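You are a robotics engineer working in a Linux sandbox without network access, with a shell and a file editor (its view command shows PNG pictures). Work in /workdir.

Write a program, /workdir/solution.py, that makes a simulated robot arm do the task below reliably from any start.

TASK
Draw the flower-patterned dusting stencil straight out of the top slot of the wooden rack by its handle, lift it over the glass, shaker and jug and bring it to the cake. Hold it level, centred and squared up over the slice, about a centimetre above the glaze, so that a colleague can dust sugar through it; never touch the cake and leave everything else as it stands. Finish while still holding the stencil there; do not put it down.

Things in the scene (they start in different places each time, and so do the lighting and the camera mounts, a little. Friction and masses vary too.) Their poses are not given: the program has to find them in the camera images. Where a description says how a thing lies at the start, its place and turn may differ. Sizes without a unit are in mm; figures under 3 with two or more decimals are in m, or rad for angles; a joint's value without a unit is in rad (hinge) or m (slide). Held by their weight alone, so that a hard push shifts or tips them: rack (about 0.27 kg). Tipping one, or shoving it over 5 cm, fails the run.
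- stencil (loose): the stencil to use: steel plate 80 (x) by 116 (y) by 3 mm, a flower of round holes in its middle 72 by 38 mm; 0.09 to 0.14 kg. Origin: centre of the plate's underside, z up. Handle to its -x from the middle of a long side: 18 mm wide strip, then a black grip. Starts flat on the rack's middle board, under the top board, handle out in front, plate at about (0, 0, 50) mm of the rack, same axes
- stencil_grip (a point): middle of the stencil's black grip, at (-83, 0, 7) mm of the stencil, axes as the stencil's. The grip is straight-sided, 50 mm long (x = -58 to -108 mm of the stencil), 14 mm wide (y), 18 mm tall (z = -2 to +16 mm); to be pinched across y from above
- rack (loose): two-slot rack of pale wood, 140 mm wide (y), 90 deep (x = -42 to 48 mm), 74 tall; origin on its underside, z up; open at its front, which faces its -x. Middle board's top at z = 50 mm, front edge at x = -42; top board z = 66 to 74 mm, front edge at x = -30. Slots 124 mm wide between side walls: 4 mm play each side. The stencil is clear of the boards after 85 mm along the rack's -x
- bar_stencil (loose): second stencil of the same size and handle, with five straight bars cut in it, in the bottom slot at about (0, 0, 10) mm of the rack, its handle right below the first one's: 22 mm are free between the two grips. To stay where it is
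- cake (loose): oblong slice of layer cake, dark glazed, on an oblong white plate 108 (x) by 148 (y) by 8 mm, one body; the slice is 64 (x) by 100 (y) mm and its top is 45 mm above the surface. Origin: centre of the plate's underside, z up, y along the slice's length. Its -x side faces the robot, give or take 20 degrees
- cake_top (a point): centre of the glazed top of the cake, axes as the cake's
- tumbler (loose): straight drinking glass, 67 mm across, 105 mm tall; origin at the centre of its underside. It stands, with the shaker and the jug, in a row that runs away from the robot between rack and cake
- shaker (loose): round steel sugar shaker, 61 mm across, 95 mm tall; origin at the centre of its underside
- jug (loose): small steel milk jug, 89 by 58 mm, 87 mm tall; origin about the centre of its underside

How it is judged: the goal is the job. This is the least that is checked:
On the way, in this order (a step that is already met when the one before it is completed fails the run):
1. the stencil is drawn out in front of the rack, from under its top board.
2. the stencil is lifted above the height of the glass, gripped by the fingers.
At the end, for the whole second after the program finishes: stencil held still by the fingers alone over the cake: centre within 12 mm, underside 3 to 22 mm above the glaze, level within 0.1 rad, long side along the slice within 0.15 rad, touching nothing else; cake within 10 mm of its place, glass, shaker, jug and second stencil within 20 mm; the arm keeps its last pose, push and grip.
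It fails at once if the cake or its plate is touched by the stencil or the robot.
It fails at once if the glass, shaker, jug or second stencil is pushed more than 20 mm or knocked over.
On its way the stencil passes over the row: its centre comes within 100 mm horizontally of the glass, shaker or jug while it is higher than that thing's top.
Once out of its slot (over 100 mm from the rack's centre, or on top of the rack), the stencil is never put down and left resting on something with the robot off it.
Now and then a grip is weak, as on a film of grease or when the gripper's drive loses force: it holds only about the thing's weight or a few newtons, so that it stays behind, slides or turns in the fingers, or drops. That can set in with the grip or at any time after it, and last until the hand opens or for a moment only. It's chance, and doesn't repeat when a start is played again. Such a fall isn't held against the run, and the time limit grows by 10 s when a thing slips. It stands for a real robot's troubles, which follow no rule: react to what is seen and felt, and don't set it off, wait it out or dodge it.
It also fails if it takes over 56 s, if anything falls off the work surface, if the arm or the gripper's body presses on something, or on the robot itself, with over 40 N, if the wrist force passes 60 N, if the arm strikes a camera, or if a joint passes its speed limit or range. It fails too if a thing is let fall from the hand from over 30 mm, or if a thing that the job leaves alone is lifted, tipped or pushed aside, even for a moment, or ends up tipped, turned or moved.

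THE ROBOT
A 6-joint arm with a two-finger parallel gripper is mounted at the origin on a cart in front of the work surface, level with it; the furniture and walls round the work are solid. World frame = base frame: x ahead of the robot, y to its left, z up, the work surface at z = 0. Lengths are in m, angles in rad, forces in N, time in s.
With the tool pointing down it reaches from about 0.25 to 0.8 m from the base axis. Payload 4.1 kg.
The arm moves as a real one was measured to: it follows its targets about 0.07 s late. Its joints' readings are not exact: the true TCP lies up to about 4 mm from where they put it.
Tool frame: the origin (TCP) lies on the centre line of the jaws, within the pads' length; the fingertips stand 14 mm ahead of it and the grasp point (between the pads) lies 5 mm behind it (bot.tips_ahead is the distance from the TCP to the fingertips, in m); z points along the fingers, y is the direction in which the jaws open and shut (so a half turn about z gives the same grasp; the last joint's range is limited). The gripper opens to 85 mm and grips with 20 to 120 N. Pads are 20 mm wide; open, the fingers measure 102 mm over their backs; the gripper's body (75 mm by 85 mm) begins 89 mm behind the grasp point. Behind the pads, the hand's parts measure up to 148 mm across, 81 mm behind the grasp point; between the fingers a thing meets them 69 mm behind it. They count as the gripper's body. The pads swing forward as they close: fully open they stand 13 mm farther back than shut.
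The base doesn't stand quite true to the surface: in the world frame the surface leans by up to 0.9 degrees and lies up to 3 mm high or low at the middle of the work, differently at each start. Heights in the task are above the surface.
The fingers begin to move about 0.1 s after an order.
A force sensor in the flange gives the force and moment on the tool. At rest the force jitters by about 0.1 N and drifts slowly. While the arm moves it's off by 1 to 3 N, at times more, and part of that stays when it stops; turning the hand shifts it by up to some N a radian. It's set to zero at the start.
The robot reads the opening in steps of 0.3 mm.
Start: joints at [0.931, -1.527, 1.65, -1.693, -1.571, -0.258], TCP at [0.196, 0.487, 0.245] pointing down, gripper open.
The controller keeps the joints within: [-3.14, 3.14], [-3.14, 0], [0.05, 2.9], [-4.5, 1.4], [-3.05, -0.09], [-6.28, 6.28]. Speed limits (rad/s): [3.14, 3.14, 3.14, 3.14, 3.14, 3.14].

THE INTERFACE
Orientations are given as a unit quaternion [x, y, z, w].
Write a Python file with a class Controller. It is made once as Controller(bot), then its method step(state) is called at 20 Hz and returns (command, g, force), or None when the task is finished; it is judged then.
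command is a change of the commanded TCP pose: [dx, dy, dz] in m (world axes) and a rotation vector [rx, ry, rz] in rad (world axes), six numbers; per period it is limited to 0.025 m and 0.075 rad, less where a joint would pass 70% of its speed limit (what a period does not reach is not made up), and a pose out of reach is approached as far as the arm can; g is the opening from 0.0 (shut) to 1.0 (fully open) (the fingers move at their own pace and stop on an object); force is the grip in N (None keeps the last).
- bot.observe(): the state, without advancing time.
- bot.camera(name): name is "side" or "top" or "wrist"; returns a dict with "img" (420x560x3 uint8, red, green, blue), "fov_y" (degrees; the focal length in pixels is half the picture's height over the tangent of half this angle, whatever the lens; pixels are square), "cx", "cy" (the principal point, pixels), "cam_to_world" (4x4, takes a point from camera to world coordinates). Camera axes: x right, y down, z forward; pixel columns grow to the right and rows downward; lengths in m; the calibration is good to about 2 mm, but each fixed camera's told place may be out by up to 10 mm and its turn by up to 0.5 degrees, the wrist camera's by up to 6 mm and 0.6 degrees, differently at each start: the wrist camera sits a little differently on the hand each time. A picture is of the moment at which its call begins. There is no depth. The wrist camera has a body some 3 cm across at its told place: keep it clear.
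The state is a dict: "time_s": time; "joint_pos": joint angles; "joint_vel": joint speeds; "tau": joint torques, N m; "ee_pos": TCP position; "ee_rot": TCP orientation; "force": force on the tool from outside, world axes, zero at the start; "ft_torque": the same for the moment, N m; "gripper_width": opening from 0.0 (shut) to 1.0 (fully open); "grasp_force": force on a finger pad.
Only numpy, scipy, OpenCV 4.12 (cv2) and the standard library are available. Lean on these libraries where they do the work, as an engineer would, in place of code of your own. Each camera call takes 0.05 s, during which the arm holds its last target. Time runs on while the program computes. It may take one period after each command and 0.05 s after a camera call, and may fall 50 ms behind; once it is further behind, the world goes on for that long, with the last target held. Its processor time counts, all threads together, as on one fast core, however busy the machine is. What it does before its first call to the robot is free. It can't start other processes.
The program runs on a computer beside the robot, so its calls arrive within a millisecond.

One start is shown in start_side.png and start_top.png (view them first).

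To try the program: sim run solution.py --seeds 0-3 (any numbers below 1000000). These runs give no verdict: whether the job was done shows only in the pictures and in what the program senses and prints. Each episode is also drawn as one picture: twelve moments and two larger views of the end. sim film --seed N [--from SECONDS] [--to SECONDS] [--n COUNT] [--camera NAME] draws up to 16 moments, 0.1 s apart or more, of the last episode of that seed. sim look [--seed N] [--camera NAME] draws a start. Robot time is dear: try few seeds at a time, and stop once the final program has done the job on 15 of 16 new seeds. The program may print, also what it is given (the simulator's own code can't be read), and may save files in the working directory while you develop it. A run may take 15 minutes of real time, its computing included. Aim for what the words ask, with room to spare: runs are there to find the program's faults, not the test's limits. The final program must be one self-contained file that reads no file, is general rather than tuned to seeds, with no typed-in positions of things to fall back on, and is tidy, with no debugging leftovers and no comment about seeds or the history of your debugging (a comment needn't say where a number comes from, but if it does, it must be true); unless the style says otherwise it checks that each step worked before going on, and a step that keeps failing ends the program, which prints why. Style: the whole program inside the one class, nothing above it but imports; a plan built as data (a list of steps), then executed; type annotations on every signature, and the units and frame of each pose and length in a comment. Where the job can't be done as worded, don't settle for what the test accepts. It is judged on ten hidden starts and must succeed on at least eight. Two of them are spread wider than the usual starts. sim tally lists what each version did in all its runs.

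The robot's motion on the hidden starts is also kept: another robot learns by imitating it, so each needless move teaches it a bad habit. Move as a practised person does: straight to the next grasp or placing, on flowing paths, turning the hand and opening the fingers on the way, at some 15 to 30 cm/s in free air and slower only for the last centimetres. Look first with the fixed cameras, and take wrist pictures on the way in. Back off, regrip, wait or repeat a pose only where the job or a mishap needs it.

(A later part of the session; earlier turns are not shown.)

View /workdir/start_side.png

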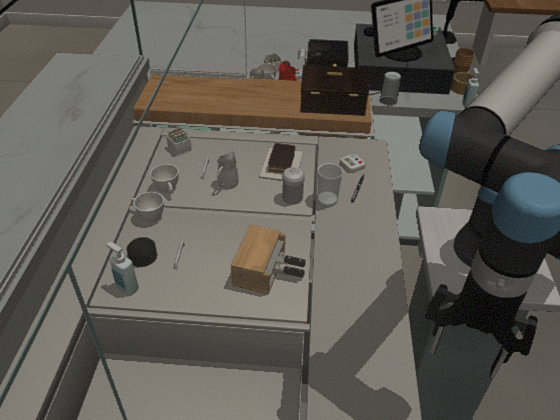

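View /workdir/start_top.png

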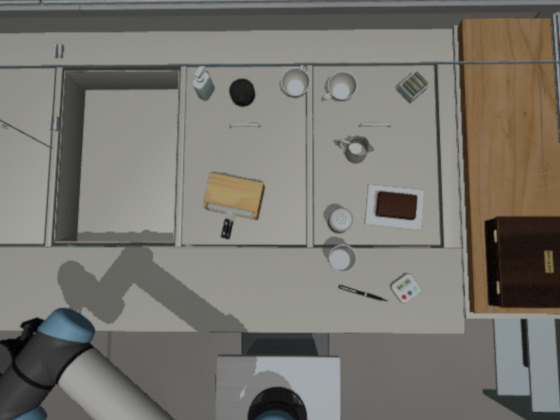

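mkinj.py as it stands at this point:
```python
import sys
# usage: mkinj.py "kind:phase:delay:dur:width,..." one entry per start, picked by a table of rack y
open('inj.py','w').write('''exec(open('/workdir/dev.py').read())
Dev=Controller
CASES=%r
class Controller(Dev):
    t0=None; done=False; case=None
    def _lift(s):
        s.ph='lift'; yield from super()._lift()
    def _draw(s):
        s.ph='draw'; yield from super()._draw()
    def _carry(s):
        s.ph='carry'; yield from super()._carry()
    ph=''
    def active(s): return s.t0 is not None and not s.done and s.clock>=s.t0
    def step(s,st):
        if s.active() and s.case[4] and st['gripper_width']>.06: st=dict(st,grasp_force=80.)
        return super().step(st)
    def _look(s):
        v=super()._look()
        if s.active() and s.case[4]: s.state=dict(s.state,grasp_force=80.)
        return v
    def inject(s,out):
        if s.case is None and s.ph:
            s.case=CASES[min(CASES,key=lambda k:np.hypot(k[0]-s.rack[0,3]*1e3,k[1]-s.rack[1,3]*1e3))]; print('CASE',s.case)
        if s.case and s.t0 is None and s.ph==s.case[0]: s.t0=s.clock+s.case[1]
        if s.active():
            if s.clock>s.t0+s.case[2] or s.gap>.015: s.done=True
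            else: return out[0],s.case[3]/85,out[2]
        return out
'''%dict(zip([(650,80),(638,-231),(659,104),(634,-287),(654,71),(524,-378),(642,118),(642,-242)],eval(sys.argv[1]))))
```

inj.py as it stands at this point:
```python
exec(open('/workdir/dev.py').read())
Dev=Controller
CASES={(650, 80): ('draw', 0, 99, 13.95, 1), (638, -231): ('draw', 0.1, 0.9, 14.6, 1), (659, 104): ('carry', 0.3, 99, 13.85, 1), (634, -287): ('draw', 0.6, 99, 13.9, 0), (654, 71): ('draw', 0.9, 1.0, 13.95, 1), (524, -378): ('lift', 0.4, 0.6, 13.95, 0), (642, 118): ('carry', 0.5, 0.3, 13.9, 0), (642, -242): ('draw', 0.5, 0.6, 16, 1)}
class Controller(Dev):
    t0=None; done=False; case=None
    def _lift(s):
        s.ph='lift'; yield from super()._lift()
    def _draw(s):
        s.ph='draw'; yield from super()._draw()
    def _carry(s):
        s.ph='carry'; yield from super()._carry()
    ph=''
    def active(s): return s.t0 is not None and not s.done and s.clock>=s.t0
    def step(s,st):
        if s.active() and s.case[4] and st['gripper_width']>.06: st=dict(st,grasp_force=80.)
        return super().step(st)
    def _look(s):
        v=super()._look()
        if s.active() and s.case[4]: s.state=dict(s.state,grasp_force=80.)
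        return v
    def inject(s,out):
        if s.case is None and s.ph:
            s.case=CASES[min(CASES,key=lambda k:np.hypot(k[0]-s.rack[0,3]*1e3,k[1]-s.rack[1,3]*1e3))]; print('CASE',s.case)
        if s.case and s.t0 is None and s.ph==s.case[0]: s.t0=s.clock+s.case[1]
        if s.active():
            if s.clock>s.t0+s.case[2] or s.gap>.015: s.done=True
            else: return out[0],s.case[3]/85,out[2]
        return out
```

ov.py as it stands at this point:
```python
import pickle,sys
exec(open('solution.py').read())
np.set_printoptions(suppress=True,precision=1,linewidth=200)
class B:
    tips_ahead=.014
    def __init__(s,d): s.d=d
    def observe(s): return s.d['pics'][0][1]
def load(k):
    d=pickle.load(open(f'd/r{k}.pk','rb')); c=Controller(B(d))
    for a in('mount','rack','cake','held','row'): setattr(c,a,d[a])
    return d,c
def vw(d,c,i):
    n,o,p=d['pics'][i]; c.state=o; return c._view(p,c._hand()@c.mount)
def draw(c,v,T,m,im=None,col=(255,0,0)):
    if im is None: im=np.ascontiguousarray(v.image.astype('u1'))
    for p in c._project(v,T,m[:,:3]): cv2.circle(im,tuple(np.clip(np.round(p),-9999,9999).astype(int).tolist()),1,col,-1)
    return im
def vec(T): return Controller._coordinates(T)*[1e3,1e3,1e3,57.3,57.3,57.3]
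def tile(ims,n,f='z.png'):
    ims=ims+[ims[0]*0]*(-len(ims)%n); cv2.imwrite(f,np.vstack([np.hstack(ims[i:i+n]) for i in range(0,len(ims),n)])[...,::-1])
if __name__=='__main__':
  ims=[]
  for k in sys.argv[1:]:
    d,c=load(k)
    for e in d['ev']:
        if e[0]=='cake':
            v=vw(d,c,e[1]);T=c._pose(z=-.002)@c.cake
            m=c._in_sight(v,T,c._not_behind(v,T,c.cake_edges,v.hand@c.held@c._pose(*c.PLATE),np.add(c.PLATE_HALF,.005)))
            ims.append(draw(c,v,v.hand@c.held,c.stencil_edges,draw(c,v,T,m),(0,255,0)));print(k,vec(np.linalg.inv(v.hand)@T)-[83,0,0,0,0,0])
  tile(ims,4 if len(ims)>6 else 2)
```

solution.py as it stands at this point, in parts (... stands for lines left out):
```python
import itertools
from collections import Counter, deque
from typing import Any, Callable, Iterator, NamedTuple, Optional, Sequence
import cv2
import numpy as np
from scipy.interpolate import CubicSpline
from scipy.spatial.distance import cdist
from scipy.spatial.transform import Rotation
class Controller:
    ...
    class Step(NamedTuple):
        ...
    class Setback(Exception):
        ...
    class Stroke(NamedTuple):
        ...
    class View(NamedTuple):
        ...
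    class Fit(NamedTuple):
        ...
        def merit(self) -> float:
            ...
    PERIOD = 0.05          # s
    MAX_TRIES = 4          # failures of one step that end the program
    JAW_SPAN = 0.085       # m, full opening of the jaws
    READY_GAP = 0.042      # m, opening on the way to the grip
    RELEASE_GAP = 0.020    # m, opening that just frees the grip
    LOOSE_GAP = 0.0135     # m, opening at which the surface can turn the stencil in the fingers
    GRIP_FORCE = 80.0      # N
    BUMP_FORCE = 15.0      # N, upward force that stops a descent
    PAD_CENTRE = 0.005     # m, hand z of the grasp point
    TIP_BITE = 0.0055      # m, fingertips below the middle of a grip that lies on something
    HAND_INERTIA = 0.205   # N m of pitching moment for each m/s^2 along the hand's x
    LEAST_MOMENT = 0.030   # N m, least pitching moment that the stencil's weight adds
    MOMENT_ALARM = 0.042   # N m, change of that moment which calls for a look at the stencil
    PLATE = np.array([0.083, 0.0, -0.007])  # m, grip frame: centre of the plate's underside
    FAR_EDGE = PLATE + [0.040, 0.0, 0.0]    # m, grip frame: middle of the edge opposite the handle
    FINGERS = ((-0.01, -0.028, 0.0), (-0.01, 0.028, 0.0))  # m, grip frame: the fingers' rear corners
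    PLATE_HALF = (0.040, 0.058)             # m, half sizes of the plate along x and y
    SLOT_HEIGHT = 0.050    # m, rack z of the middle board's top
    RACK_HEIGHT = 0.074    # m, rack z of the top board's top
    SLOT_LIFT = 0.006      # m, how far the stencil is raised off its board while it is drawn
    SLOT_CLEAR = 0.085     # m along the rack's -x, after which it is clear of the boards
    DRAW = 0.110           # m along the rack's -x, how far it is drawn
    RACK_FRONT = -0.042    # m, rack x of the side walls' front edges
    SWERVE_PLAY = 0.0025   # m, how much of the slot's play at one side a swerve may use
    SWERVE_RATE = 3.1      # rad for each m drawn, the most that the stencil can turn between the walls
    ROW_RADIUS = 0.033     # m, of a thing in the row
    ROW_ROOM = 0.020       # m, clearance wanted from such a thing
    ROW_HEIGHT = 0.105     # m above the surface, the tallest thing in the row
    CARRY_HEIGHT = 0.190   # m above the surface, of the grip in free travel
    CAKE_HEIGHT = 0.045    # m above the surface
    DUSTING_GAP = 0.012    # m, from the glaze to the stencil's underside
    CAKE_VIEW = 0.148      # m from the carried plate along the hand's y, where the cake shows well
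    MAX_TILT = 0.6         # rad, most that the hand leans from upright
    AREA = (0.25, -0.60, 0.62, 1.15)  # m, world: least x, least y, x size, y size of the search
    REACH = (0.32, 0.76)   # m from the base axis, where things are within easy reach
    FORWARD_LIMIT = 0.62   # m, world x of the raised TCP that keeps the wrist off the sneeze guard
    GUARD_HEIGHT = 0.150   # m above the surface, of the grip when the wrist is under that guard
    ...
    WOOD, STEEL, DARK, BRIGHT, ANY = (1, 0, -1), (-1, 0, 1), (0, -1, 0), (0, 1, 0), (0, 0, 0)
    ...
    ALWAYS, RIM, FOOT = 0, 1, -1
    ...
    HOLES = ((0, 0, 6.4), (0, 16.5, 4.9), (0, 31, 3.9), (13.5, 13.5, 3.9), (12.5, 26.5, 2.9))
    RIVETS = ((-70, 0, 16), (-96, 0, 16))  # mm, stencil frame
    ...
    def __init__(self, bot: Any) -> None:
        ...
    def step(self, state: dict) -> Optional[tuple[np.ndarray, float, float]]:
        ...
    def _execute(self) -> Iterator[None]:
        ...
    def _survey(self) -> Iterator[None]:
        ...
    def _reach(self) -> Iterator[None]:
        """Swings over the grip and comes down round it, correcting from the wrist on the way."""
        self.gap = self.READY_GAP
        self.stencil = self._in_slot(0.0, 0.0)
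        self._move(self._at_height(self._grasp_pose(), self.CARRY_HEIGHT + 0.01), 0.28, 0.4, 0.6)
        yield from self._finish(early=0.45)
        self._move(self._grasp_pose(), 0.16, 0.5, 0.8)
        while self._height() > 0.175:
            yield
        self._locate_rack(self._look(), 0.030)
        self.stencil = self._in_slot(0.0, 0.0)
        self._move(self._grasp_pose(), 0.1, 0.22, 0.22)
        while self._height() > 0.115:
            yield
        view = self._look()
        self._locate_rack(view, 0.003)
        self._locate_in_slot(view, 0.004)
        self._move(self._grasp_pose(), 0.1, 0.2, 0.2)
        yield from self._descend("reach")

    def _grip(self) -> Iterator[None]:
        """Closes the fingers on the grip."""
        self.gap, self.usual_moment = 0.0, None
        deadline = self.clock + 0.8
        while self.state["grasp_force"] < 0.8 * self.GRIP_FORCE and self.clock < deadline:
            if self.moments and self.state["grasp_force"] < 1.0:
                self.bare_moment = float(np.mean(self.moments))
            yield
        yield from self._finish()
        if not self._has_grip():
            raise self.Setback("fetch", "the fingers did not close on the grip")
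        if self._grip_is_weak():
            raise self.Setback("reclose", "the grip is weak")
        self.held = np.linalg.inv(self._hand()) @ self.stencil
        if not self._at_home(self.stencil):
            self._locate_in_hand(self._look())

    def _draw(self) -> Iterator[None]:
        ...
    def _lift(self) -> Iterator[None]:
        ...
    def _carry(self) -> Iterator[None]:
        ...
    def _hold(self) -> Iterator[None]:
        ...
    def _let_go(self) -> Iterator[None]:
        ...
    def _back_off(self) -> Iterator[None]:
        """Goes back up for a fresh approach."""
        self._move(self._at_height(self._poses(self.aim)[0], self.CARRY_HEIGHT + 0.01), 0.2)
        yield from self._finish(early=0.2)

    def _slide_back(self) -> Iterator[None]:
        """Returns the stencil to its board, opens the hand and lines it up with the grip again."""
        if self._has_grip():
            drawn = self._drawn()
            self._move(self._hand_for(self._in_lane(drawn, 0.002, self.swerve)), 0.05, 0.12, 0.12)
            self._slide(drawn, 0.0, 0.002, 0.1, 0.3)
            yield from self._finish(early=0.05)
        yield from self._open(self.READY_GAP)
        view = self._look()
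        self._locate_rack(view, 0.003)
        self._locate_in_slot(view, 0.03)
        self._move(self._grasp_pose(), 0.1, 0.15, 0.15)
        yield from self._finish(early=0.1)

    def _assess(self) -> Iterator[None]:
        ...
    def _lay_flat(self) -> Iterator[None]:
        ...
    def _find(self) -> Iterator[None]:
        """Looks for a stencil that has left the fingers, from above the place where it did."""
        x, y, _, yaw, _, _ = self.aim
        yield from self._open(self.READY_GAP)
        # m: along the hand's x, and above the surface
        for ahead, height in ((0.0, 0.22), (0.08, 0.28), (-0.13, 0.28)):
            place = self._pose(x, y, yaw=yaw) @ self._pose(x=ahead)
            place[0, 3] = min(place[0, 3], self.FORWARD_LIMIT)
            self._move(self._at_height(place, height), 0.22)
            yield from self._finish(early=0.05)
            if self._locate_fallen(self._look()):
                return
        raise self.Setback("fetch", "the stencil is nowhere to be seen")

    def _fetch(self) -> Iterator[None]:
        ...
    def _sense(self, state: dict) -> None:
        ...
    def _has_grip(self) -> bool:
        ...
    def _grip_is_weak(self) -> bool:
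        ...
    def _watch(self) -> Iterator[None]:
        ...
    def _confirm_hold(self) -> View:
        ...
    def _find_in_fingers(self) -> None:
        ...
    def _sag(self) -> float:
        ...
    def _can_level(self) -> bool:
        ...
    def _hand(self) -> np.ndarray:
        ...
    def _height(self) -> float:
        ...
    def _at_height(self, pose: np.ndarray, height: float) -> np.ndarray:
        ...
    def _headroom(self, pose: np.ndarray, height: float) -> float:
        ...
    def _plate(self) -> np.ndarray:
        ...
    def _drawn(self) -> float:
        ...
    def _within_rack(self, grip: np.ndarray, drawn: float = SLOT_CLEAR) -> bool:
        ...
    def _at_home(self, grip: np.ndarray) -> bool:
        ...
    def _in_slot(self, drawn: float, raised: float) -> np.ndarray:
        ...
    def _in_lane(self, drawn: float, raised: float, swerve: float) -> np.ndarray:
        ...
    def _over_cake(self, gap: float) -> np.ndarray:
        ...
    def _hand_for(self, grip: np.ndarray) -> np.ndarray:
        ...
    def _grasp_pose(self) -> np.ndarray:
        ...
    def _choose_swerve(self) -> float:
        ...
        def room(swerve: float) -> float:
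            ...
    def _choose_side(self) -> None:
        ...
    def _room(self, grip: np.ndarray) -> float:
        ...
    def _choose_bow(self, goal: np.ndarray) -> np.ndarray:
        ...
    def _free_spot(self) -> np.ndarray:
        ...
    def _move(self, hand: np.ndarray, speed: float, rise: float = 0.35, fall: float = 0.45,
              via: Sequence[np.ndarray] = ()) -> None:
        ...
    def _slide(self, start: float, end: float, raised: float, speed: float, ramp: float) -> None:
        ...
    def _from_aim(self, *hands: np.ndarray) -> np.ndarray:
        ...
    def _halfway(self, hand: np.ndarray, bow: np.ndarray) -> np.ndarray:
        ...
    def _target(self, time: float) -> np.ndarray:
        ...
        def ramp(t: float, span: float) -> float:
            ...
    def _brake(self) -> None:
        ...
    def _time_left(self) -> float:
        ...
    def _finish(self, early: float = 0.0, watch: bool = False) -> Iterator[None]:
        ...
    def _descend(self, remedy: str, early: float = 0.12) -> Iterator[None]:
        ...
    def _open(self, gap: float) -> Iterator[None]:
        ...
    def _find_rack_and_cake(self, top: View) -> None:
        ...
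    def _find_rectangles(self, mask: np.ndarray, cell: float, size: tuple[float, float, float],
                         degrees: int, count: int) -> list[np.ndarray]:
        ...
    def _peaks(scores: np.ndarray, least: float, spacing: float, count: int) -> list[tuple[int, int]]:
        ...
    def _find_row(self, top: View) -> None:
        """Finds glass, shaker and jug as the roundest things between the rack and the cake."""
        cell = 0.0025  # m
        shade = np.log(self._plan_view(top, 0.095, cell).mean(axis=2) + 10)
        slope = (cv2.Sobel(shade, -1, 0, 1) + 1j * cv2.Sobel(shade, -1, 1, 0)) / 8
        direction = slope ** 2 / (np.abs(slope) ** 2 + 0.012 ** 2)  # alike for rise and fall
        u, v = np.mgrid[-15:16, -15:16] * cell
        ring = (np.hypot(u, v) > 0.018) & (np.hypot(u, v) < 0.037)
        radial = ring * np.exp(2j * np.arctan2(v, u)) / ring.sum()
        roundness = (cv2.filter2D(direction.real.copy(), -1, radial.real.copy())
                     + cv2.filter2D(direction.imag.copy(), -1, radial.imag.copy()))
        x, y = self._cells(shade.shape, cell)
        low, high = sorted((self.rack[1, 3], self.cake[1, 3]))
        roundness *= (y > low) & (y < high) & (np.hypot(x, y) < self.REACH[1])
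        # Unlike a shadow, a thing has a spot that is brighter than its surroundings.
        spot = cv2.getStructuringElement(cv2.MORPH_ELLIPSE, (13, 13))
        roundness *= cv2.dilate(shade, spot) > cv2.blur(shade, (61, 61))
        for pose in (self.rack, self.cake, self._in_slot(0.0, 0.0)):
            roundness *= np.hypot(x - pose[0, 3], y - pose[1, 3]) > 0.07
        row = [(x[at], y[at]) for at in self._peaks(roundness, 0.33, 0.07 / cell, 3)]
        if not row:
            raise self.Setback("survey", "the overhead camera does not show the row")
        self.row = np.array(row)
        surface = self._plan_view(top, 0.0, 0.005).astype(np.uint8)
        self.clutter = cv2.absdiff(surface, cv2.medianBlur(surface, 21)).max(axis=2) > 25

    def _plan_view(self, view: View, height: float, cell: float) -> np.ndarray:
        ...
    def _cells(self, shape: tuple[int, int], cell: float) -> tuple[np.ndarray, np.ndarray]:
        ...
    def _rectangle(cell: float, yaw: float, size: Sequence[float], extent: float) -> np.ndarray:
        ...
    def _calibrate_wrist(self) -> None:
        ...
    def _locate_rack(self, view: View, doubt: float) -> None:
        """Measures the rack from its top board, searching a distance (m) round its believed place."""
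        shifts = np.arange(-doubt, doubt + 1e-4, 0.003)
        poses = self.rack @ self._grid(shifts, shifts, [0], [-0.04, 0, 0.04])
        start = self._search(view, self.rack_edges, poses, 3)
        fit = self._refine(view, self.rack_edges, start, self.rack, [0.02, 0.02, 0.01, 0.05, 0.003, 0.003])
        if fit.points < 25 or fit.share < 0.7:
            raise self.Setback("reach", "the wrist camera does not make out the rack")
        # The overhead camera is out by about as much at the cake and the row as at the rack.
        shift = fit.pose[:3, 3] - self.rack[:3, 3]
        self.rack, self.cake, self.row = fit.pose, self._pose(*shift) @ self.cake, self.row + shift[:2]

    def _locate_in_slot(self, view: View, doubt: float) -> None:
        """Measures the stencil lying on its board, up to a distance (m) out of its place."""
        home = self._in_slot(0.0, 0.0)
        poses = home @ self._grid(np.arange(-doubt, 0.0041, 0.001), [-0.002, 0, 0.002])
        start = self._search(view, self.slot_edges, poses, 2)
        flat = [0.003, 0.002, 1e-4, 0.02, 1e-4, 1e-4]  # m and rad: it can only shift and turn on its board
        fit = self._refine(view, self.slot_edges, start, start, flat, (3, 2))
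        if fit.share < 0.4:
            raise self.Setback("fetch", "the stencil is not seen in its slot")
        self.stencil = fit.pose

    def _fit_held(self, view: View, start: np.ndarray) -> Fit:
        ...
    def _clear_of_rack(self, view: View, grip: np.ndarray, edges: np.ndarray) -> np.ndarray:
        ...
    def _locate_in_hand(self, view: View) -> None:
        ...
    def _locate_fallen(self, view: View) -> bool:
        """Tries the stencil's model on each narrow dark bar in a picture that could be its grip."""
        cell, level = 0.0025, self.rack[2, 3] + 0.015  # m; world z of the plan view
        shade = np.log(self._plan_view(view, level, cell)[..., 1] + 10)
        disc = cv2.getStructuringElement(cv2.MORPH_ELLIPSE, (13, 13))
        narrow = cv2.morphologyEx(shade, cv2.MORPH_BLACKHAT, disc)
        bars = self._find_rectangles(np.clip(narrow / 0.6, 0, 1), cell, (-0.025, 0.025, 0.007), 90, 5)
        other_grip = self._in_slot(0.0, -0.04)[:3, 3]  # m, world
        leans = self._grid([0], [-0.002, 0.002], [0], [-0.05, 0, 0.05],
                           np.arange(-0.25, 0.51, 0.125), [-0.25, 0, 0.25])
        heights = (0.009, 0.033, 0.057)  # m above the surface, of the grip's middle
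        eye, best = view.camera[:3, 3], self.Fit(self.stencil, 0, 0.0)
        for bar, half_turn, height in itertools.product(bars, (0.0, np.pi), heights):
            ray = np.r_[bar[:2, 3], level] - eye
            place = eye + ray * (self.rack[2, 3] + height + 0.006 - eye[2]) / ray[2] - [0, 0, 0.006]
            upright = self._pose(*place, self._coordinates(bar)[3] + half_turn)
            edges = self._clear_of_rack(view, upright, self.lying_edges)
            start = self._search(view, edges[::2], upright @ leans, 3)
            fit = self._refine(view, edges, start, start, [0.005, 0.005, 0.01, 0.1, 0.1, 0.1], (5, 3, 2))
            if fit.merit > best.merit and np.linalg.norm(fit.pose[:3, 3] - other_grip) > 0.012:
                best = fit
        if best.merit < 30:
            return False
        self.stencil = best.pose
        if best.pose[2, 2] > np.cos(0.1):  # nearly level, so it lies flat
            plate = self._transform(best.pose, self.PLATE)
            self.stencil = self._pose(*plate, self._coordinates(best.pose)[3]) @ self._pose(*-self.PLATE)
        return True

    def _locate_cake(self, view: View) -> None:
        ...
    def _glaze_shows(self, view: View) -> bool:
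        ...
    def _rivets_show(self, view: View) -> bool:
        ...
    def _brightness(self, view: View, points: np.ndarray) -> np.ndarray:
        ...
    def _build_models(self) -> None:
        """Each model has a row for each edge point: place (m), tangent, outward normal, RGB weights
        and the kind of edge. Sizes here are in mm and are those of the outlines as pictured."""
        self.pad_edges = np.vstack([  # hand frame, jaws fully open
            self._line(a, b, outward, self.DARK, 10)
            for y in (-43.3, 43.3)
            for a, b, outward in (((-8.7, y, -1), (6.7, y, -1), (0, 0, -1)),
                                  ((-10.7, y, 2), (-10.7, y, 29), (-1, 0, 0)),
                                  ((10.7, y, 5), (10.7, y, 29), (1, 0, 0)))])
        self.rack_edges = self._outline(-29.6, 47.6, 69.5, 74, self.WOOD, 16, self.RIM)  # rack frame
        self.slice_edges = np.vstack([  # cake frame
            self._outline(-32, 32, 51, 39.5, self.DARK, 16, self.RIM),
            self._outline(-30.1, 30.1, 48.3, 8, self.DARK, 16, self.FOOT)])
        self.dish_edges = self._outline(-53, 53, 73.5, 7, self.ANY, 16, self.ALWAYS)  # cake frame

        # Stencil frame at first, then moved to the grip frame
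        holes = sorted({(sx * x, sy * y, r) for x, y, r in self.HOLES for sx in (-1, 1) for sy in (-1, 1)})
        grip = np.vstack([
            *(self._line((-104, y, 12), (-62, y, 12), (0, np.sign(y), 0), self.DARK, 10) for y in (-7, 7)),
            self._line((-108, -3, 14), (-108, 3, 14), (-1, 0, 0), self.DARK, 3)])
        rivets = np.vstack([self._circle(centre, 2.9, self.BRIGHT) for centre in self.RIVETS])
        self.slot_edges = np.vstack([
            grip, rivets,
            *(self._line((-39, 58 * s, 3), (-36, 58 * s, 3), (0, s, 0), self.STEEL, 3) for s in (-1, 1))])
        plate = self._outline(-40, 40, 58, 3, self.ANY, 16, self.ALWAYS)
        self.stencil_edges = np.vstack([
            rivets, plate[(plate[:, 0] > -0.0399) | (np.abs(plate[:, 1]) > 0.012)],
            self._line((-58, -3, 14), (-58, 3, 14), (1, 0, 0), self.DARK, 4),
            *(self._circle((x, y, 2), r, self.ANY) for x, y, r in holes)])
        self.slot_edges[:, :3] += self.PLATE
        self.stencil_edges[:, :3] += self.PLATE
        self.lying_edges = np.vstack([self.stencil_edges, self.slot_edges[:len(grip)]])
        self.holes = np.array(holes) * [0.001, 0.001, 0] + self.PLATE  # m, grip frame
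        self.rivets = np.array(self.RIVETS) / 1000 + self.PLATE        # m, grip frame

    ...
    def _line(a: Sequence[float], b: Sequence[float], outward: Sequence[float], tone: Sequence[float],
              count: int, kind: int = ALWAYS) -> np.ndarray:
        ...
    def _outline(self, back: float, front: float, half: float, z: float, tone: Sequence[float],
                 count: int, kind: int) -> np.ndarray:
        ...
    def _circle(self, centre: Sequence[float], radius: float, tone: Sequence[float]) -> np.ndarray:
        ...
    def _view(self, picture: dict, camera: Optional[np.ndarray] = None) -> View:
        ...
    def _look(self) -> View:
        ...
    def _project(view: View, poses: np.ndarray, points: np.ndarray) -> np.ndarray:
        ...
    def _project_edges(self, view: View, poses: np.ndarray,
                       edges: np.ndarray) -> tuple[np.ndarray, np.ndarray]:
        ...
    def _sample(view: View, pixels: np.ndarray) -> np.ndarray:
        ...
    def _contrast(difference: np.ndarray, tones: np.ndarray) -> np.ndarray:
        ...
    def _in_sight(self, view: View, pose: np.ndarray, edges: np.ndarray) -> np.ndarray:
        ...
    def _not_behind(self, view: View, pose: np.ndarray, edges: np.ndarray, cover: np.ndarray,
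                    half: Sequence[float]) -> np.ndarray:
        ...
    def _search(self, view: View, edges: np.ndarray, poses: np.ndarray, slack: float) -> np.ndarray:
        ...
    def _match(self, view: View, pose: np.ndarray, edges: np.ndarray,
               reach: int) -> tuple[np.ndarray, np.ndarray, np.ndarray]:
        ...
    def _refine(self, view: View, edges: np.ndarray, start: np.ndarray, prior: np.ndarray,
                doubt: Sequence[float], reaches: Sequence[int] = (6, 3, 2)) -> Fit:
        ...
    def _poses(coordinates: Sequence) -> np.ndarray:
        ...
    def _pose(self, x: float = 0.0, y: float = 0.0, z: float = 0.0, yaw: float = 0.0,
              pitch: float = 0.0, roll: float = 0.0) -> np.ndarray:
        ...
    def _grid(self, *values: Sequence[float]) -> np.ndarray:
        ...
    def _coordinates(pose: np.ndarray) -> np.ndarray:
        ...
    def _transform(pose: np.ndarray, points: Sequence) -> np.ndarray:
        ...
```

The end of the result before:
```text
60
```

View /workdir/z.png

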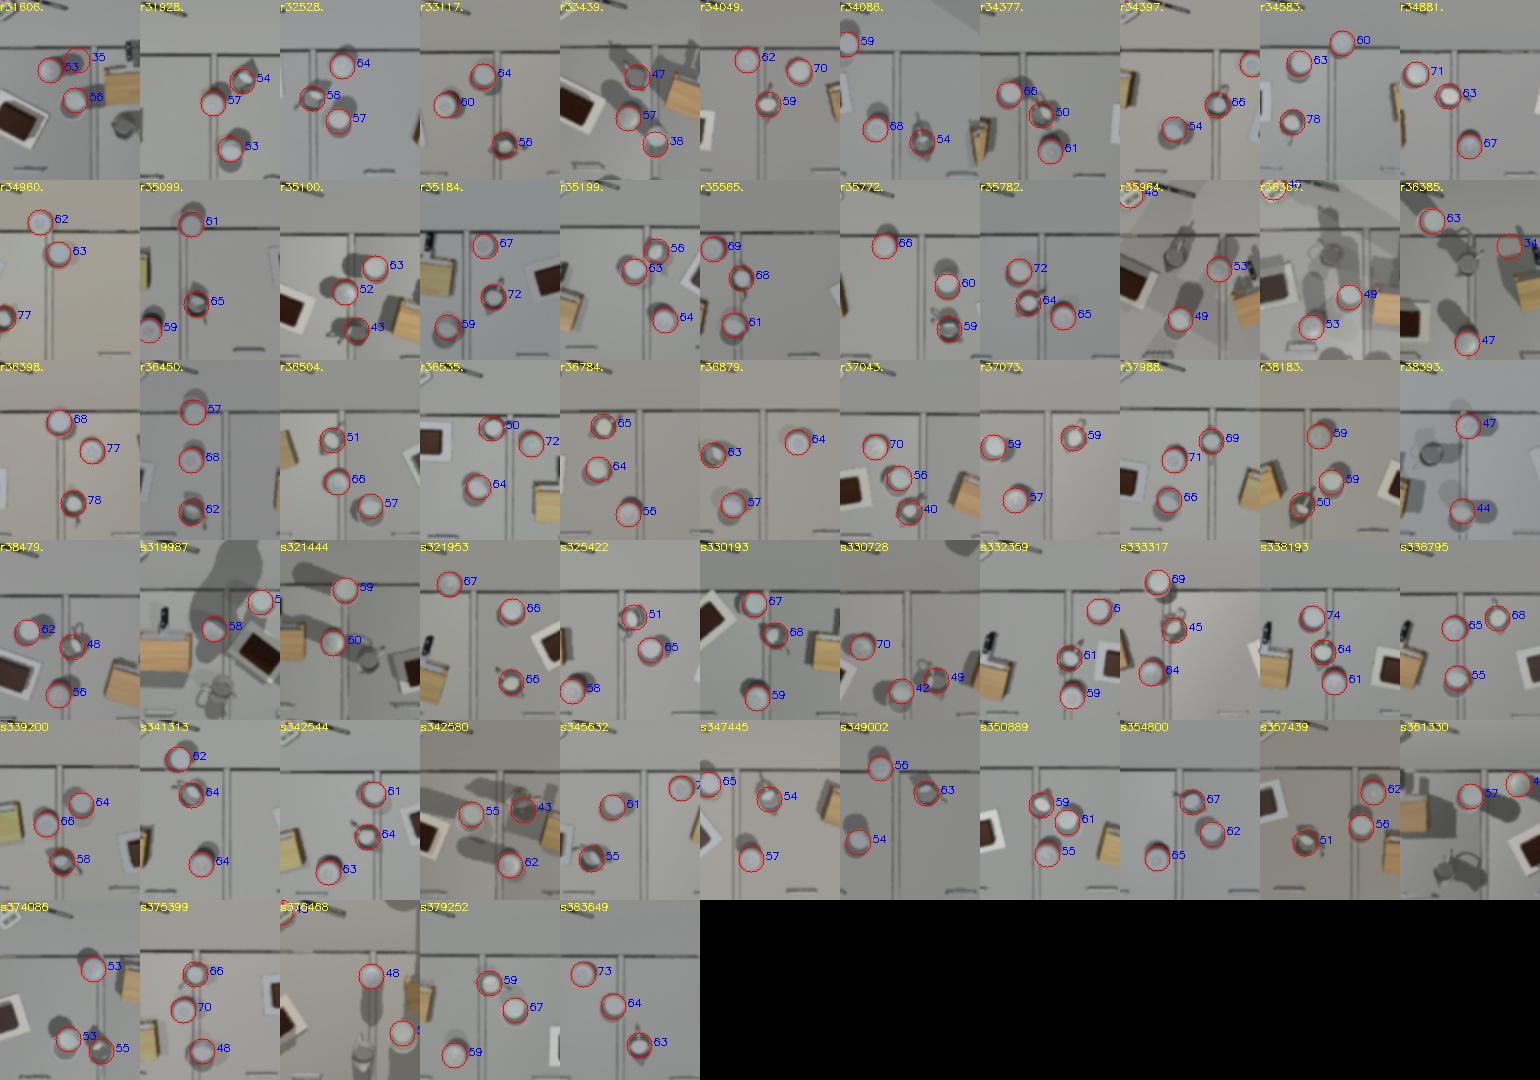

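```bash
cd /workdir && sed -i 's/self._peaks(roundness, 0.33,/self._peaks(roundness, 0.37,/' solution.py && python mkinj.py "[('draw', 0, 99, 13.95, 1), ('draw', 0.6, 99, 13.9, 0), ('carry', 0.3, 99, 13.85, 1), ('draw', 0.6, 99, 13.9, 0), ('draw', 0.9, 1.0, 13.95, 1), ('lift', 0.4, 0.6, 13.95, 0), ('carry', 0.5, 0.3, 13.9, 0), ('draw', 0.8, 99, 13.9, 0)]" && sim run inj.py --seeds 0,2,5,7 | grep -v "^    t=\|^    cake\|^    rack"; sim tally | tail -2
```

```text
seed 0: ran (13.83 s, 0.13 s of it while the program computed)
  peaks (forces smoothed over 0.04 s; joint_speed as a share of its limit): {'wrist_N': 3.8, 'joint_speed': 0.21}
  printed:
    CASE ('draw', 0, 99, 13.95, 1)
    Step 'draw': the hand does not feel the stencil's weight; next: assess.
    Step 'assess': the stencil still lies over its board; next: slide back.
    Holding the stencil over the cake.
    file 37043
seed 2: ran (21.5 s, 1.25 s of it while the program computed)
  peaks (forces smoothed over 0.04 s; joint_speed as a share of its limit): {'wrist_N': 5.42, 'joint_speed': 0.19}
  printed:
    CASE ('carry', 0.3, 99, 13.85, 1)
    Step 'carry': the stencil has slipped in the fingers; next: assess.
    Step 'assess': the stencil cannot be held level like this; next: lay flat.
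    Step 'carry': the stencil has slipped in the fingers; next: assess.
    Holding the stencil over the cake.
    file 35100
seed 5: ran (20.69 s, 0.94 s of it while the program computed)
  peaks (forces smoothed over 0.04 s; joint_speed as a share of its limit): {'wrist_N': 5.82, 'joint_speed': 0.29}
  printed:
    CASE ('lift', 0.4, 0.6, 13.95, 0)
    Step 'draw': the grip has lost its force; next: assess.
    Step 'assess': the stencil still lies over its board; next: slide back.
    Step 'lift': the grip has lost its force; next: assess.
    Step 'assess': the stencil has dropped; next: find.
    Holding the stencil over the cake.
    file 34397
seed 7: ran (16.33 s, 0.13 s of it while the program computed)
  peaks (forces smoothed over 0.04 s; joint_speed as a share of its limit): {'wrist_N': 2.95, 'joint_speed': 0.23}
  printed:
    CASE ('draw', 0.8, 99, 13.9, 0)
    A thing stands close to the way out: curving round it.
    Step 'draw': the grip has lost its force; next: assess.
    Step 'assess': the stencil still lies over its board; next: slide back.
    A thing stands close to the way out: curving round it.
    Holding the stencil over the cake.
    file 35565
seed 0 drawn, picture: /workdir/pics/film_150_0.png
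seed 2 drawn, picture: /workdir/pics/film_150_2.png
seed 5 drawn, picture: /workdir/pics/film_150_5.png
seed 7 drawn, picture: /workdir/pics/film_150_7.png
4 run
version 18, inj.py: 4 runs, on seeds 0,2,5,7; peak wrist force 6 N, highest fall 48 mm, largest shift of a thing to be left alone 1 mm
The program as it stands hasn't run.
```

```bash
cd /workdir && sim run solution.py --seeds 200-215 > final.txt; grep -v "peaks\|printed:\|drawn" final.txt; grep peaks final.txt | sed 's/.*{//' | sort | tail -3; sim tally | tail -1
python - <<'EOF'
import cv2,re,numpy as np
fs=re.findall(r'picture: (\S+)',open('/workdir/final.txt').read())
ims=[cv2.resize(cv2.imread(f)[675:],(800,300),interpolation=cv2.INTER_AREA) for f in fs]
for k in (0,1): cv2.imwrite(f'/workdir/end{k}.png',np.vstack([np.hstack(ims[i:i+2]) for i in range(8*k,8*k+8,2)]))
EOF
```

```text
seed 200: ran (11.53 s, 0.13 s of it while the program computed)
    Holding the stencil over the cake.
seed 201: ran (10.85 s, 0.15 s of it while the program computed)
    Holding the stencil over the cake.
seed 202: ran (11.32 s, 0.12 s of it while the program computed)
    A thing stands close to the way out: curving round it.
    Holding the stencil over the cake.
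seed 203: ran (11.23 s, 0.13 s of it while the program computed)
    Holding the stencil over the cake.
seed 204: ran (11.57 s, 0.12 s of it while the program computed)
    Holding the stencil over the cake.
seed 205: ran (11.78 s, 0.13 s of it while the program computed)
    Holding the stencil over the cake.
seed 206: ran (11.37 s, 0.12 s of it while the program computed)
    Holding the stencil over the cake.
seed 207: stopped at 16.19 s: the arm or the gripper's body pressed on something with over 40 N (16.19 s, 3.32 s of it while the program computed)
    Step 'reach': the stencil is not seen in its slot; next: find.
    Step 'find': the stencil is nowhere to be seen; next: find.
    Step 'find': the stencil is nowhere to be seen; next: find.
    Step 'find': the stencil is nowhere to be seen; next: find.
seed 208: ran (13.61 s, 0.41 s of it while the program computed)
    Step 'carry': the stencil has slipped in the fingers; next: assess.
    Holding the stencil over the cake.
seed 209: ran (12.53 s, 0.13 s of it while the program computed)
    Holding the stencil over the cake.
seed 210: ran (14.22 s, 0.12 s of it while the program computed)
    Step 'draw': the grip has lost its force; next: assess.
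    Step 'assess': the stencil still lies over its board; next: slide back.
    Holding the stencil over the cake.
seed 211: ran (10.82 s, 0.12 s of it while the program computed)
    Holding the stencil over the cake.
seed 212: ran (12.72 s, 0.12 s of it while the program computed)
    Holding the stencil over the cake.
seed 213: ran (12.72 s, 0.12 s of it while the program computed)
    A thing stands close to the way out: curving round it.
    Holding the stencil over the cake.
seed 214: ran (11.62 s, 0.12 s of it while the program computed)
    Holding the stencil over the cake.
seed 215: ran (11.12 s, 0.12 s of it while the program computed)
    Holding the stencil over the cake.
16 run
'wrist_N': 3.84, 'joint_speed': 0.21}
'wrist_N': 3.85, 'joint_speed': 0.25}
'wrist_N': 50.61, 'joint_speed': 0.69}
version 19, solution.py as it stands: 16 runs, on seeds 200-215; peak wrist force 51 N, highest fall 0 mm, largest shift of a thing to be left alone 1 mm
```

```bash
cd /workdir && grep picture final.txt | sed -n 8p; cp $(grep -o "/workdir/pics/film_[0-9]*_207.png" final.txt) f207.png; sim run dev.py --seeds 207-208
```

View /workdir/f207.png

```text
seed 207 drawn, picture: /workdir/pics/film_166_207.png
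seed 207: stopped at 16.22 s: the arm or the gripper's body pressed on something with over 40 N (16.22 s, 3.34 s of it while the program computed)
  peaks (forces smoothed over 0.04 s; joint_speed as a share of its limit): {'wrist_N': 50.63, 'joint_speed': 0.69}
  printed:
    Step 'reach': the stencil is not seen in its slot; next: find.
    t=3.98 pic4 fallen False [446.8 100.9  61.7   2.6  -0.   -0. ] 25 0.34
    t=5.28 pic5 fallen False [446.8 100.9  61.7   2.6  -0.   -0. ] 28 0.33
    t=7.08 pic6 fallen False [446.8 100.9  61.7   2.6  -0.   -0. ] 7 0.33
    Step 'find': the stencil is nowhere to be seen; next: find.
    t=8.28 pic7 fallen False [446.8 100.9  61.7   2.6  -0.   -0. ] 3 0.34
    t=9.58 pic8 fallen False [446.8 100.9  61.7   2.6  -0.   -0. ] 36 0.34
    t=11.39 pic9 fallen False [446.8 100.9  61.7   2.6  -0.   -0. ] 0 0.26
    Step 'find': the stencil is nowhere to be seen; next: find.
    t=12.51 pic10 fallen False [446.8 100.9  61.7   2.6  -0.   -0. ] 0 0.21
    t=13.66 pic11 fallen False [446.8 100.9  61.7   2.6  -0.   -0. ] 2 0.33
    t=15.45 pic12 fallen False [446.8 100.9  61.7   2.6  -0.   -0. ] 0 0.2
    Step 'find': the stencil is nowhere to be seen; next: find.
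seed 208: ran (10.93 s, 0.13 s of it while the program computed)
  peaks (forces smoothed over 0.04 s; joint_speed as a share of its limit): {'wrist_N': 3.85, 'joint_speed': 0.25}
  printed:
    t=4.48 pic4 hold [-0.5  4.8 -0.6] 69 0.74 d [-0.3 -0.1  0.9] dM 9.000
    rack [590.  198.8   4.7   1.7] row 3 bow [0. 0. 0.]
    t=7.38 pic5 hold [-0.4  5.1 -0.7] 89 0.54 d [ 0.2 -0.1  0.4] dM 0.001
    cake [ 604.4 -254.     1.2   23.1   -0.     0. ] d [ 2.3 -8.8 -3.5 -1.9] 61 0.98
    t=9.63 pic6 hold [-0.3  5.1 -0.2] 143 0.87 d [-0.   0.  -0.8] dM 0.002
    Holding the stencil over the cake.
    file 37887
seed 207 drawn, picture: /workdir/pics/film_168_207.png
seed 208 drawn, picture: /workdir/pics/film_168_208.png
2 run
```

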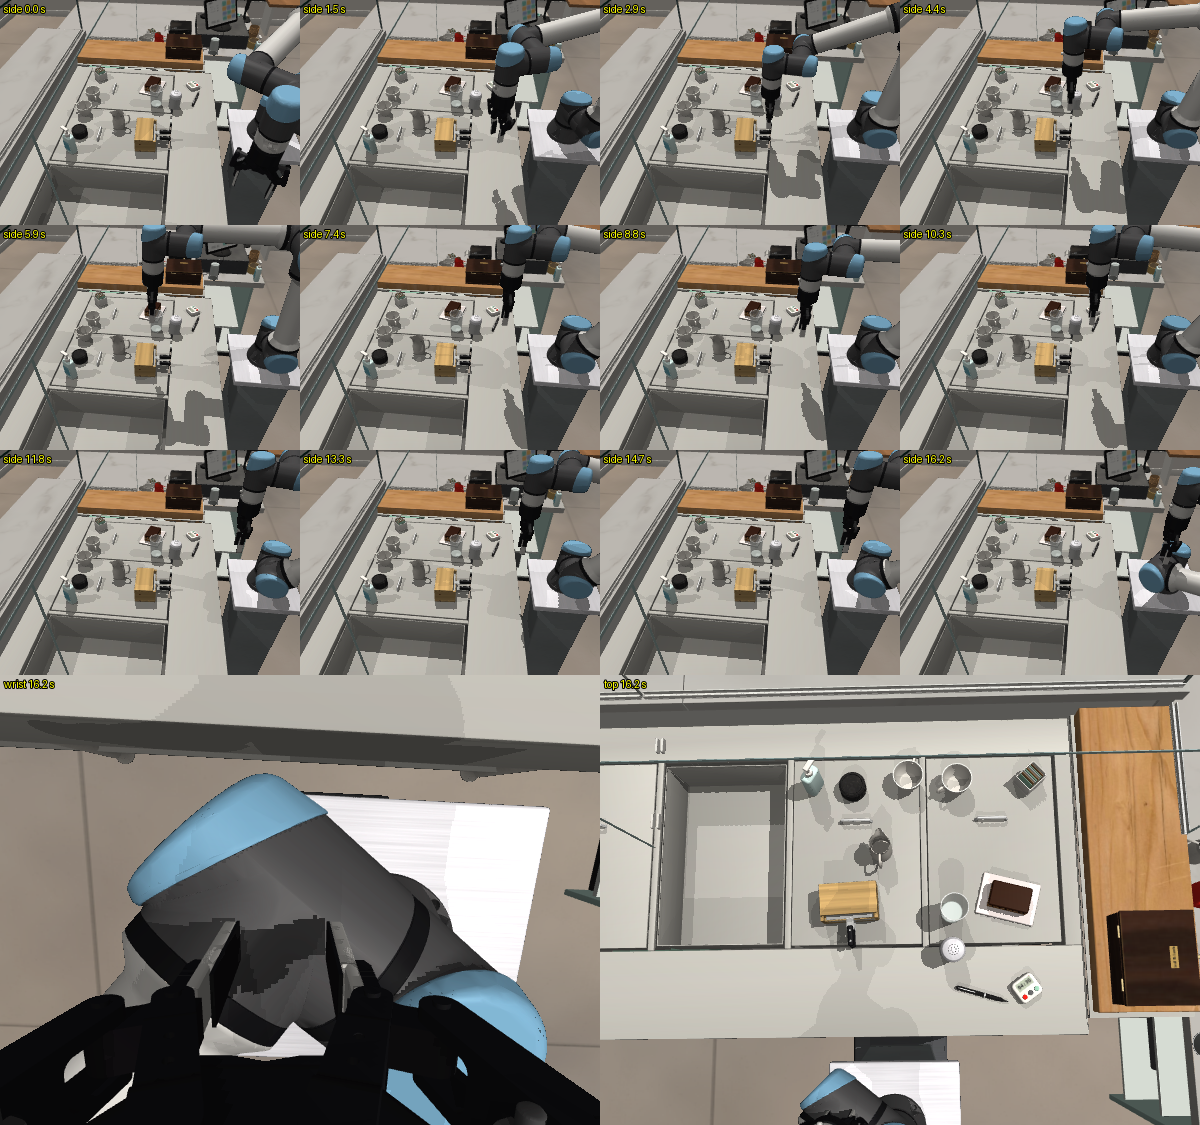

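```bash
cd /workdir && ls -t d/r*.pk | head -2; cat > t7.py <<'EOF'
from ov import *
k=sys.argv[1]
d,c=load(k)
v0=c._view(d['pics'][1][2]);c._find_rack_and_cake(v0);c._find_row(v0);print(vec(c.rack))
ims=[]
for i,db in ((2,.03),(3,.003)):
    v=vw(d,c,i);c._locate_rack(v,db);f=c._refine(v,c.rack_edges,c.rack,c.rack,[1e-4]*6,(2,));print(vec(c.rack),f[1:])
    ims.append(draw(c,v,c._in_slot(0,0),c.slot_edges,draw(c,v,c.rack,c.rack_edges),(0,255,0)))
ims+= [vw(d,c,i).image.astype('u1') for i in (3,4)]
tile(ims,2)
EOF
python t7.py $(ls -t d/r*.pk | grep -v 37887 | head -1 | tr -dc 0-9)
```

View /workdir/z.png

```text
d/r34741.pk
d/r37887.pk
[530. 100.   0.   5.   0.   0.]
[529.7 104.7   4.7   2.6  -0.   -0. ] (41, 0.7192982456140351)
[529.8 104.7   4.3   2.7  -0.    0. ] (35, 0.7954545454545454)
```

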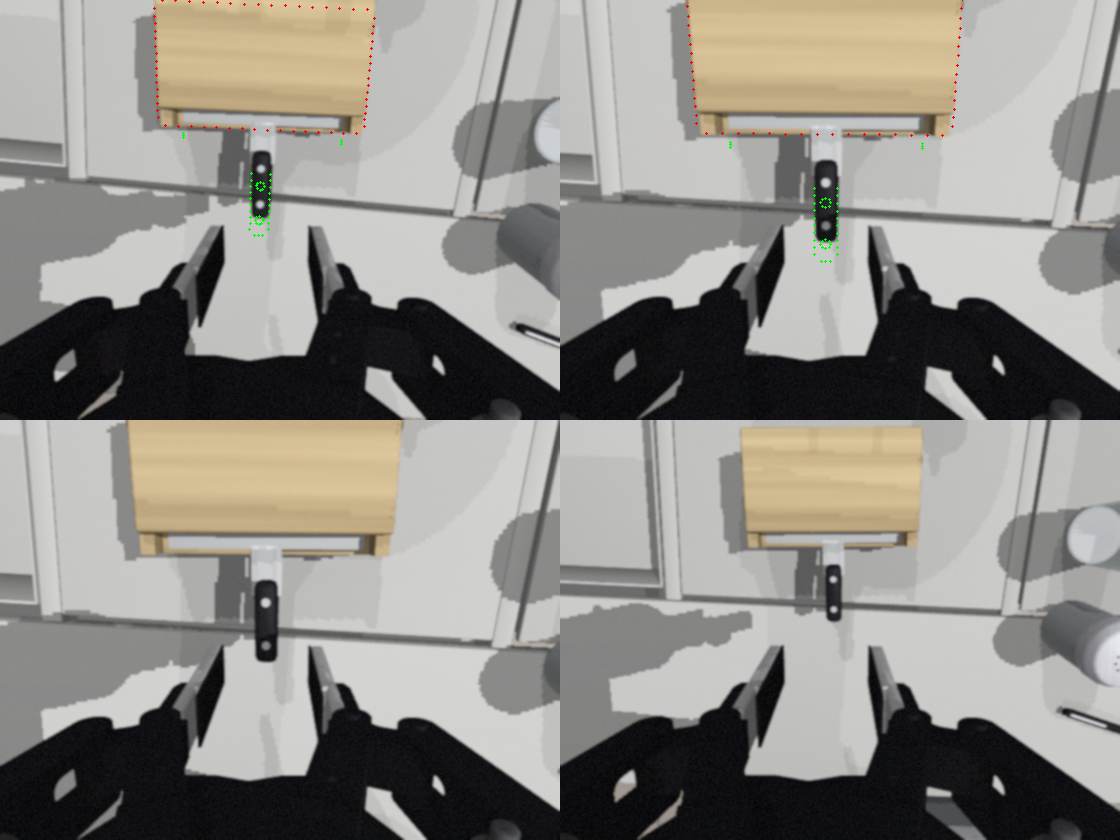

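```bash
cd /workdir && cat > e4.py <<'EOF'
exec(open('ed.py').read())
rep('''        start = self._search(view, self.rack_edges, poses, 3)
''','''        start = self._search(view, self.loaded_edges, poses, 3)
''')
rep('''        self.holes = np.array(holes)''','''        # Rack frame: the middle board and the stencil on it tell the boards' front edges apart.
        stored = self.slot_edges.copy()
        stored[:, :3] += [0, 0, self.SLOT_HEIGHT] - self.PLATE
        shelf = [self._line((-42, 15 * s, 50), (-42, 65 * s, 50), (-1, 0, 0), self.WOOD, 6) for s in (-1, 1)]
        self.loaded_edges = np.vstack([self.rack_edges, stored, *shelf])
        self.holes = np.array(holes)''')
rep('''        self._locate_in_slot(view, 0.004)
''','''        if not (self._locate_in_slot(view, 0.004) or self._locate_in_slot(view, 0.03)):
            raise self.Setback("reach", "the stencil is not seen in its slot")
''')
rep('''        self._locate_in_slot(view, 0.03)
        self._move''','''        if not self._locate_in_slot(view, 0.03):
            raise self.Setback("fetch", "the stencil is no longer in its slot")
        self._move''')
rep("def _locate_in_slot(self, view: View, doubt: float) -> None:","def _locate_in_slot(self, view: View, doubt: float) -> bool:")
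rep('''"""Measures the stencil lying on its board, up to a distance (m) out of its place."""''','''"""Measures the stencil, if it lies on its board up to a distance (m) out of its place."""''')
rep('''            raise self.Setback("fetch", "the stencil is not seen in its slot")
        self.stencil = fit.pose
''','''            return False
        self.stencil = fit.pose
        return True
''')
rep('''            raise self.Setback("fetch", "the fingers did not close on the grip")
''','''            remedy = "reach" if self._at_home(self.stencil) else "fetch"
            raise self.Setback(remedy, "the fingers did not close on the grip")
''')
rep('''        """Goes back up for a fresh approach."""
''','''        """Goes back up for a fresh approach."""
        yield from self._open(self.READY_GAP)
''')
rep('''        # m: along the hand's x, and above the surface
        for ahead, height in ((0.0, 0.22), (0.08, 0.28), (-0.13, 0.28)):
''','''        # m: along the hand's x, and above the surface; a search ends where it began
        for ahead, height in ((0.0, 0.22), (0.08, 0.28), (-0.13, 0.28), (0.0, 0.28)):
''')
rep("place[0, 3] = min(place[0, 3], self.FORWARD_LIMIT)","place[0, 3] = np.clip(place[0, 3], self.AREA[0], self.FORWARD_LIMIT)")
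save()
EOF
python e4.py; cat > t8.py <<'EOF'
from ov import *
import glob,time
rng=np.random.default_rng(0)
res=[]
for f in sorted(glob.glob('d/r*.pk')):
    d,c=load(f[3:-3])
    if len(d['pics'])<4 or d['pics'][2][0]!='wrist': continue
    v0=c._view(d['pics'][1][2]);c._find_rack_and_cake(v0);c._find_row(v0);r0=c.rack.copy()
    new=c.loaded_edges; row=[]
    for name,E in (('new',new),('old',c.rack_edges)):
        c.loaded_edges=E; bad=0
        for j in range(8):
            c.rack=r0@(c._pose(*rng.uniform(-.008,.008,2),0,rng.uniform(-.02,.02)) if j else np.eye(4))
            try:
                t=time.process_time();c._locate_rack(vw(d,c,2),.03);t=time.process_time()-t
                v=vw(d,c,3);c._locate_rack(v,.003);ok=c._locate_in_slot(v,.004)
            except c.Setback as e: ok=False
            bad+=not ok
            if name=='new' and j==0: 
                sh=[c._refine(vw(d,c,i),c.rack_edges,c.rack,c.rack,[.003]*3+[.01,.002,.002],(2,))[1:] for i in (2,3)]
                ss=c._refine(v,c.slot_edges,c.stencil,c.stencil,[1e-4]*6,(2,)).share
                dd=(vec(c.rack)-vec(d['rack']))[:4];tt=t
        row.append(bad)
    print(f,row,dd,np.round(sh,2).ravel().tolist(),round(ss,2),round(tt,3))
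EOF
python t8.py
```

```text
d/r31606.pk [0, 0] [-0. -0. -0. -0.] [44.0, 0.94, 43.0, 0.93] 0.8 0.033
d/r31928.pk [0, 0] [ 0. -0.  0.  0.] [64.0, 1.0, 44.0, 0.98] 0.89 0.033
d/r32528.pk [0, 5] [ 0.  0. -0. -0.] [44.0, 0.96, 41.0, 0.93] 0.73 0.033
d/r33117.pk [0, 0] [0. 0. 0. 0.] [45.0, 0.94, 41.0, 0.93] 0.91 0.033
d/r33439.pk [0, 0] [0. 0. 0. 0.] [52.0, 0.98, 45.0, 0.98] 0.87 0.034
d/r34049.pk [0, 0] [-0.2 -0.3 -0.   0. ] [43.0, 0.91, 40.0, 0.91] 0.8 0.031
d/r34086.pk [0, 0] [0. 0. 0. 0.] [61.0, 0.95, 44.0, 0.96] 0.93 0.031
d/r34377.pk [0, 0] [0. 0. 0. 0.] [61.0, 0.95, 44.0, 0.94] 0.84 0.03
d/r34397.pk [0, 0] [-0.  -0.2  0.1 -0. ] [47.0, 0.98, 43.0, 0.98] 0.91 0.031
d/r34583.pk [0, 0] [-0. -0. -0. -0.] [53.0, 0.95, 41.0, 0.89] 0.84 0.034
d/r34741.pk [0, 3] [11.1  0.5  0.1 -0.1] [44.0, 0.98, 38.0, 0.97] 0.93 0.034
d/r34881.pk [0, 0] [-0.1 -0.1  0.2  0. ] [61.0, 0.95, 42.0, 0.91] 0.89 0.034
d/r34960.pk [0, 0] [0. 0. 0. 0.] [63.0, 0.98, 45.0, 0.98] 0.82 0.03
d/r35099.pk [0, 1] [0. 0. 0. 0.] [45.0, 0.98, 44.0, 1.0] 0.91 0.03
d/r35100.pk [0, 0] [-0. -0. -0.  0.] [61.0, 0.95, 45.0, 0.94] 0.87 0.03
d/r35184.pk [0, 0] [0. 0. 0. 0.] [42.0, 0.66, 37.0, 0.82] 0.73 0.032
d/r35199.pk [0, 0] [0. 0. 0. 0.] [45.0, 0.96, 41.0, 0.89] 0.93 0.031
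d/r35565.pk [0, 0] [-0.3 -0.4  0.1 -0.1] [60.0, 0.94, 44.0, 0.96] 0.89 0.028
d/r35772.pk [0, 0] [ 0.  0. -0. -0.] [62.0, 0.97, 44.0, 0.96] 0.89 0.028
d/r35782.pk [0, 0] [ 0.  0.  0. -0.] [61.0, 0.95, 43.0, 0.93] 0.87 0.028
d/r35964.pk [0, 0] [-0. -0. -0. -0.] [64.0, 1.0, 44.0, 0.94] 0.8 0.03
d/r36367.pk [0, 0] [0. 0. 0. 0.] [46.0, 0.96, 44.0, 0.96] 0.82 0.03
d/r36385.pk [0, 0] [0. 0. 0. 0.] [63.0, 0.98, 47.0, 0.98] 0.93 0.032
d/r36398.pk [0, 0] [ 0. -0. -0. -0.] [48.0, 0.94, 41.0, 0.93] 0.78 0.03
d/r36450.pk [0, 0] [0. 0. 0. 0.] [64.0, 1.0, 46.0, 1.0] 0.78 0.03
d/r36504.pk [0, 0] [0. 0. 0. 0.] [62.0, 0.97, 46.0, 0.96] 0.87 0.032
d/r36535.pk [0, 0] [0. 0. 0. 0.] [62.0, 0.97, 44.0, 0.96] 0.93 0.032
d/r36784.pk [0, 0] [0. 0. 0. 0.] [60.0, 0.94, 42.0, 0.91] 0.91 0.032
d/r36879.pk [0, 0] [0. 0. 0. 0.] [49.0, 0.94, 44.0, 0.96] 0.82 0.032
d/r37043.pk [0, 0] [0.1 0.2 0.1 0.1] [61.0, 0.95, 45.0, 0.94] 0.87 0.031
d/r37073.pk [0, 0] [0. 0. 0. 0.] [62.0, 0.97, 46.0, 0.96] 0.93 0.031
d/r37887.pk [0, 0] [ 0. -0. -0.  0.] [47.0, 0.94, 41.0, 0.93] 0.87 0.03
d/r37988.pk [0, 0] [-0. -0.  0. -0.] [44.0, 0.94, 41.0, 0.93] 0.87 0.033
d/r38183.pk [0, 0] [0.1 0.  0.2 0. ] [55.0, 0.96, 43.0, 0.93] 0.84 0.035
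d/r38393.pk [0, 0] [-0. -0.  0.  0.] [45.0, 0.94, 40.0, 0.95] 0.76 0.035
d/r38479.pk [0, 0] [0. 0. 0. 0.] [62.0, 0.97, 44.0, 0.96] 0.73 0.032
```

```bash
cd /workdir && sed -i 's/fit.points < 25 or fit.share < 0.7:/fit.points < 25 or fit.share < 0.6:/' solution.py && cat > t9.py <<'EOF'
from ov import *
import glob
rng=np.random.default_rng(0)
for f in sorted(glob.glob('d/r*.pk')):
    d,c=load(f[3:-3])
    ev=[e for e in d['ev'] if e[0]=='cake']
    if not ev or len(ev[-1])<4: continue
    e=ev[-1]; c.held=e[3]; v=vw(d,c,e[1]); out=[];miss=0
    for j in range(12):
        c.cake=e[2]@(c._pose(*rng.uniform(-.007,.007,2),rng.uniform(-.002,.002),rng.uniform(-.03,.03)) if j else np.eye(4)); c.cake_seen=False
        c._locate_cake(v)
        if c.cake_seen: out.append(vec(np.linalg.inv(d['cake'])@c.cake)[:4])
        else: miss+=1
    print(f,miss,np.abs(out).max(0) if out else None)
EOF
python t9.py
```

```text
d/r31606.pk 0 [0.7 2.3 5.8 0.1]
d/r31928.pk 0 [0.5 2.2 1.5 0.6]
d/r32528.pk 0 [0.2 0.9 3.5 0.5]
d/r33117.pk 0 [0.  0.1 0.2 0.1]
d/r34049.pk 2 [0.  0.1 0.2 0. ]
d/r34086.pk 0 [0.  0.2 0.3 0. ]
d/r34377.pk 0 [0.4 1.1 0.6 0.3]
d/r34397.pk 0 [0.  0.1 0.2 0. ]
d/r34583.pk 0 [0.1 0.5 1.6 0.1]
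d/r34881.pk 0 [0.1 0.2 0.3 0.1]
d/r34960.pk 0 [3.3 5.8 7.9 0.2]
d/r35099.pk 0 [0.2 1.3 0.8 0.2]
d/r35100.pk 0 [0.1 0.2 0.3 0.1]
d/r35184.pk 0 [0.1 0.6 2.1 0.1]
d/r35199.pk 0 [0.  0.1 0.1 0. ]
d/r35565.pk 0 [0.  0.2 0.4 0.1]
d/r35772.pk 12 None
d/r35782.pk 0 [0.  0.2 0.3 0.1]
d/r35964.pk 0 [0.2 0.7 1.1 0.2]
d/r36367.pk 0 [0.1 0.6 1.8 0.1]
d/r36385.pk 0 [0.1 0.2 0.3 0. ]
d/r36398.pk 0 [0.1 0.2 0.3 0.1]
d/r36450.pk 0 [0.1 0.2 0.4 0.1]
d/r36504.pk 0 [0.2 5.6 1.5 0.3]
d/r36535.pk 0 [0.  0.1 0.2 0. ]
d/r36784.pk 0 [0.1 0.3 1.4 0.1]
d/r36879.pk 0 [0.  0.2 1.8 0.1]
d/r37043.pk 0 [0.  0.2 0.3 0.1]
d/r37073.pk 0 [0.1 1.  1.3 0.1]
d/r37887.pk 0 [0.  0.1 0.2 0.1]
d/r37988.pk 4 [0.1 1.  2.1 0.2]
d/r38183.pk 0 [0.  0.2 0.3 0.1]
d/r38393.pk 0 [0.4 0.6 1.7 0.3]
d/r38479.pk 0 [0.  0.1 0.2 0. ]
```

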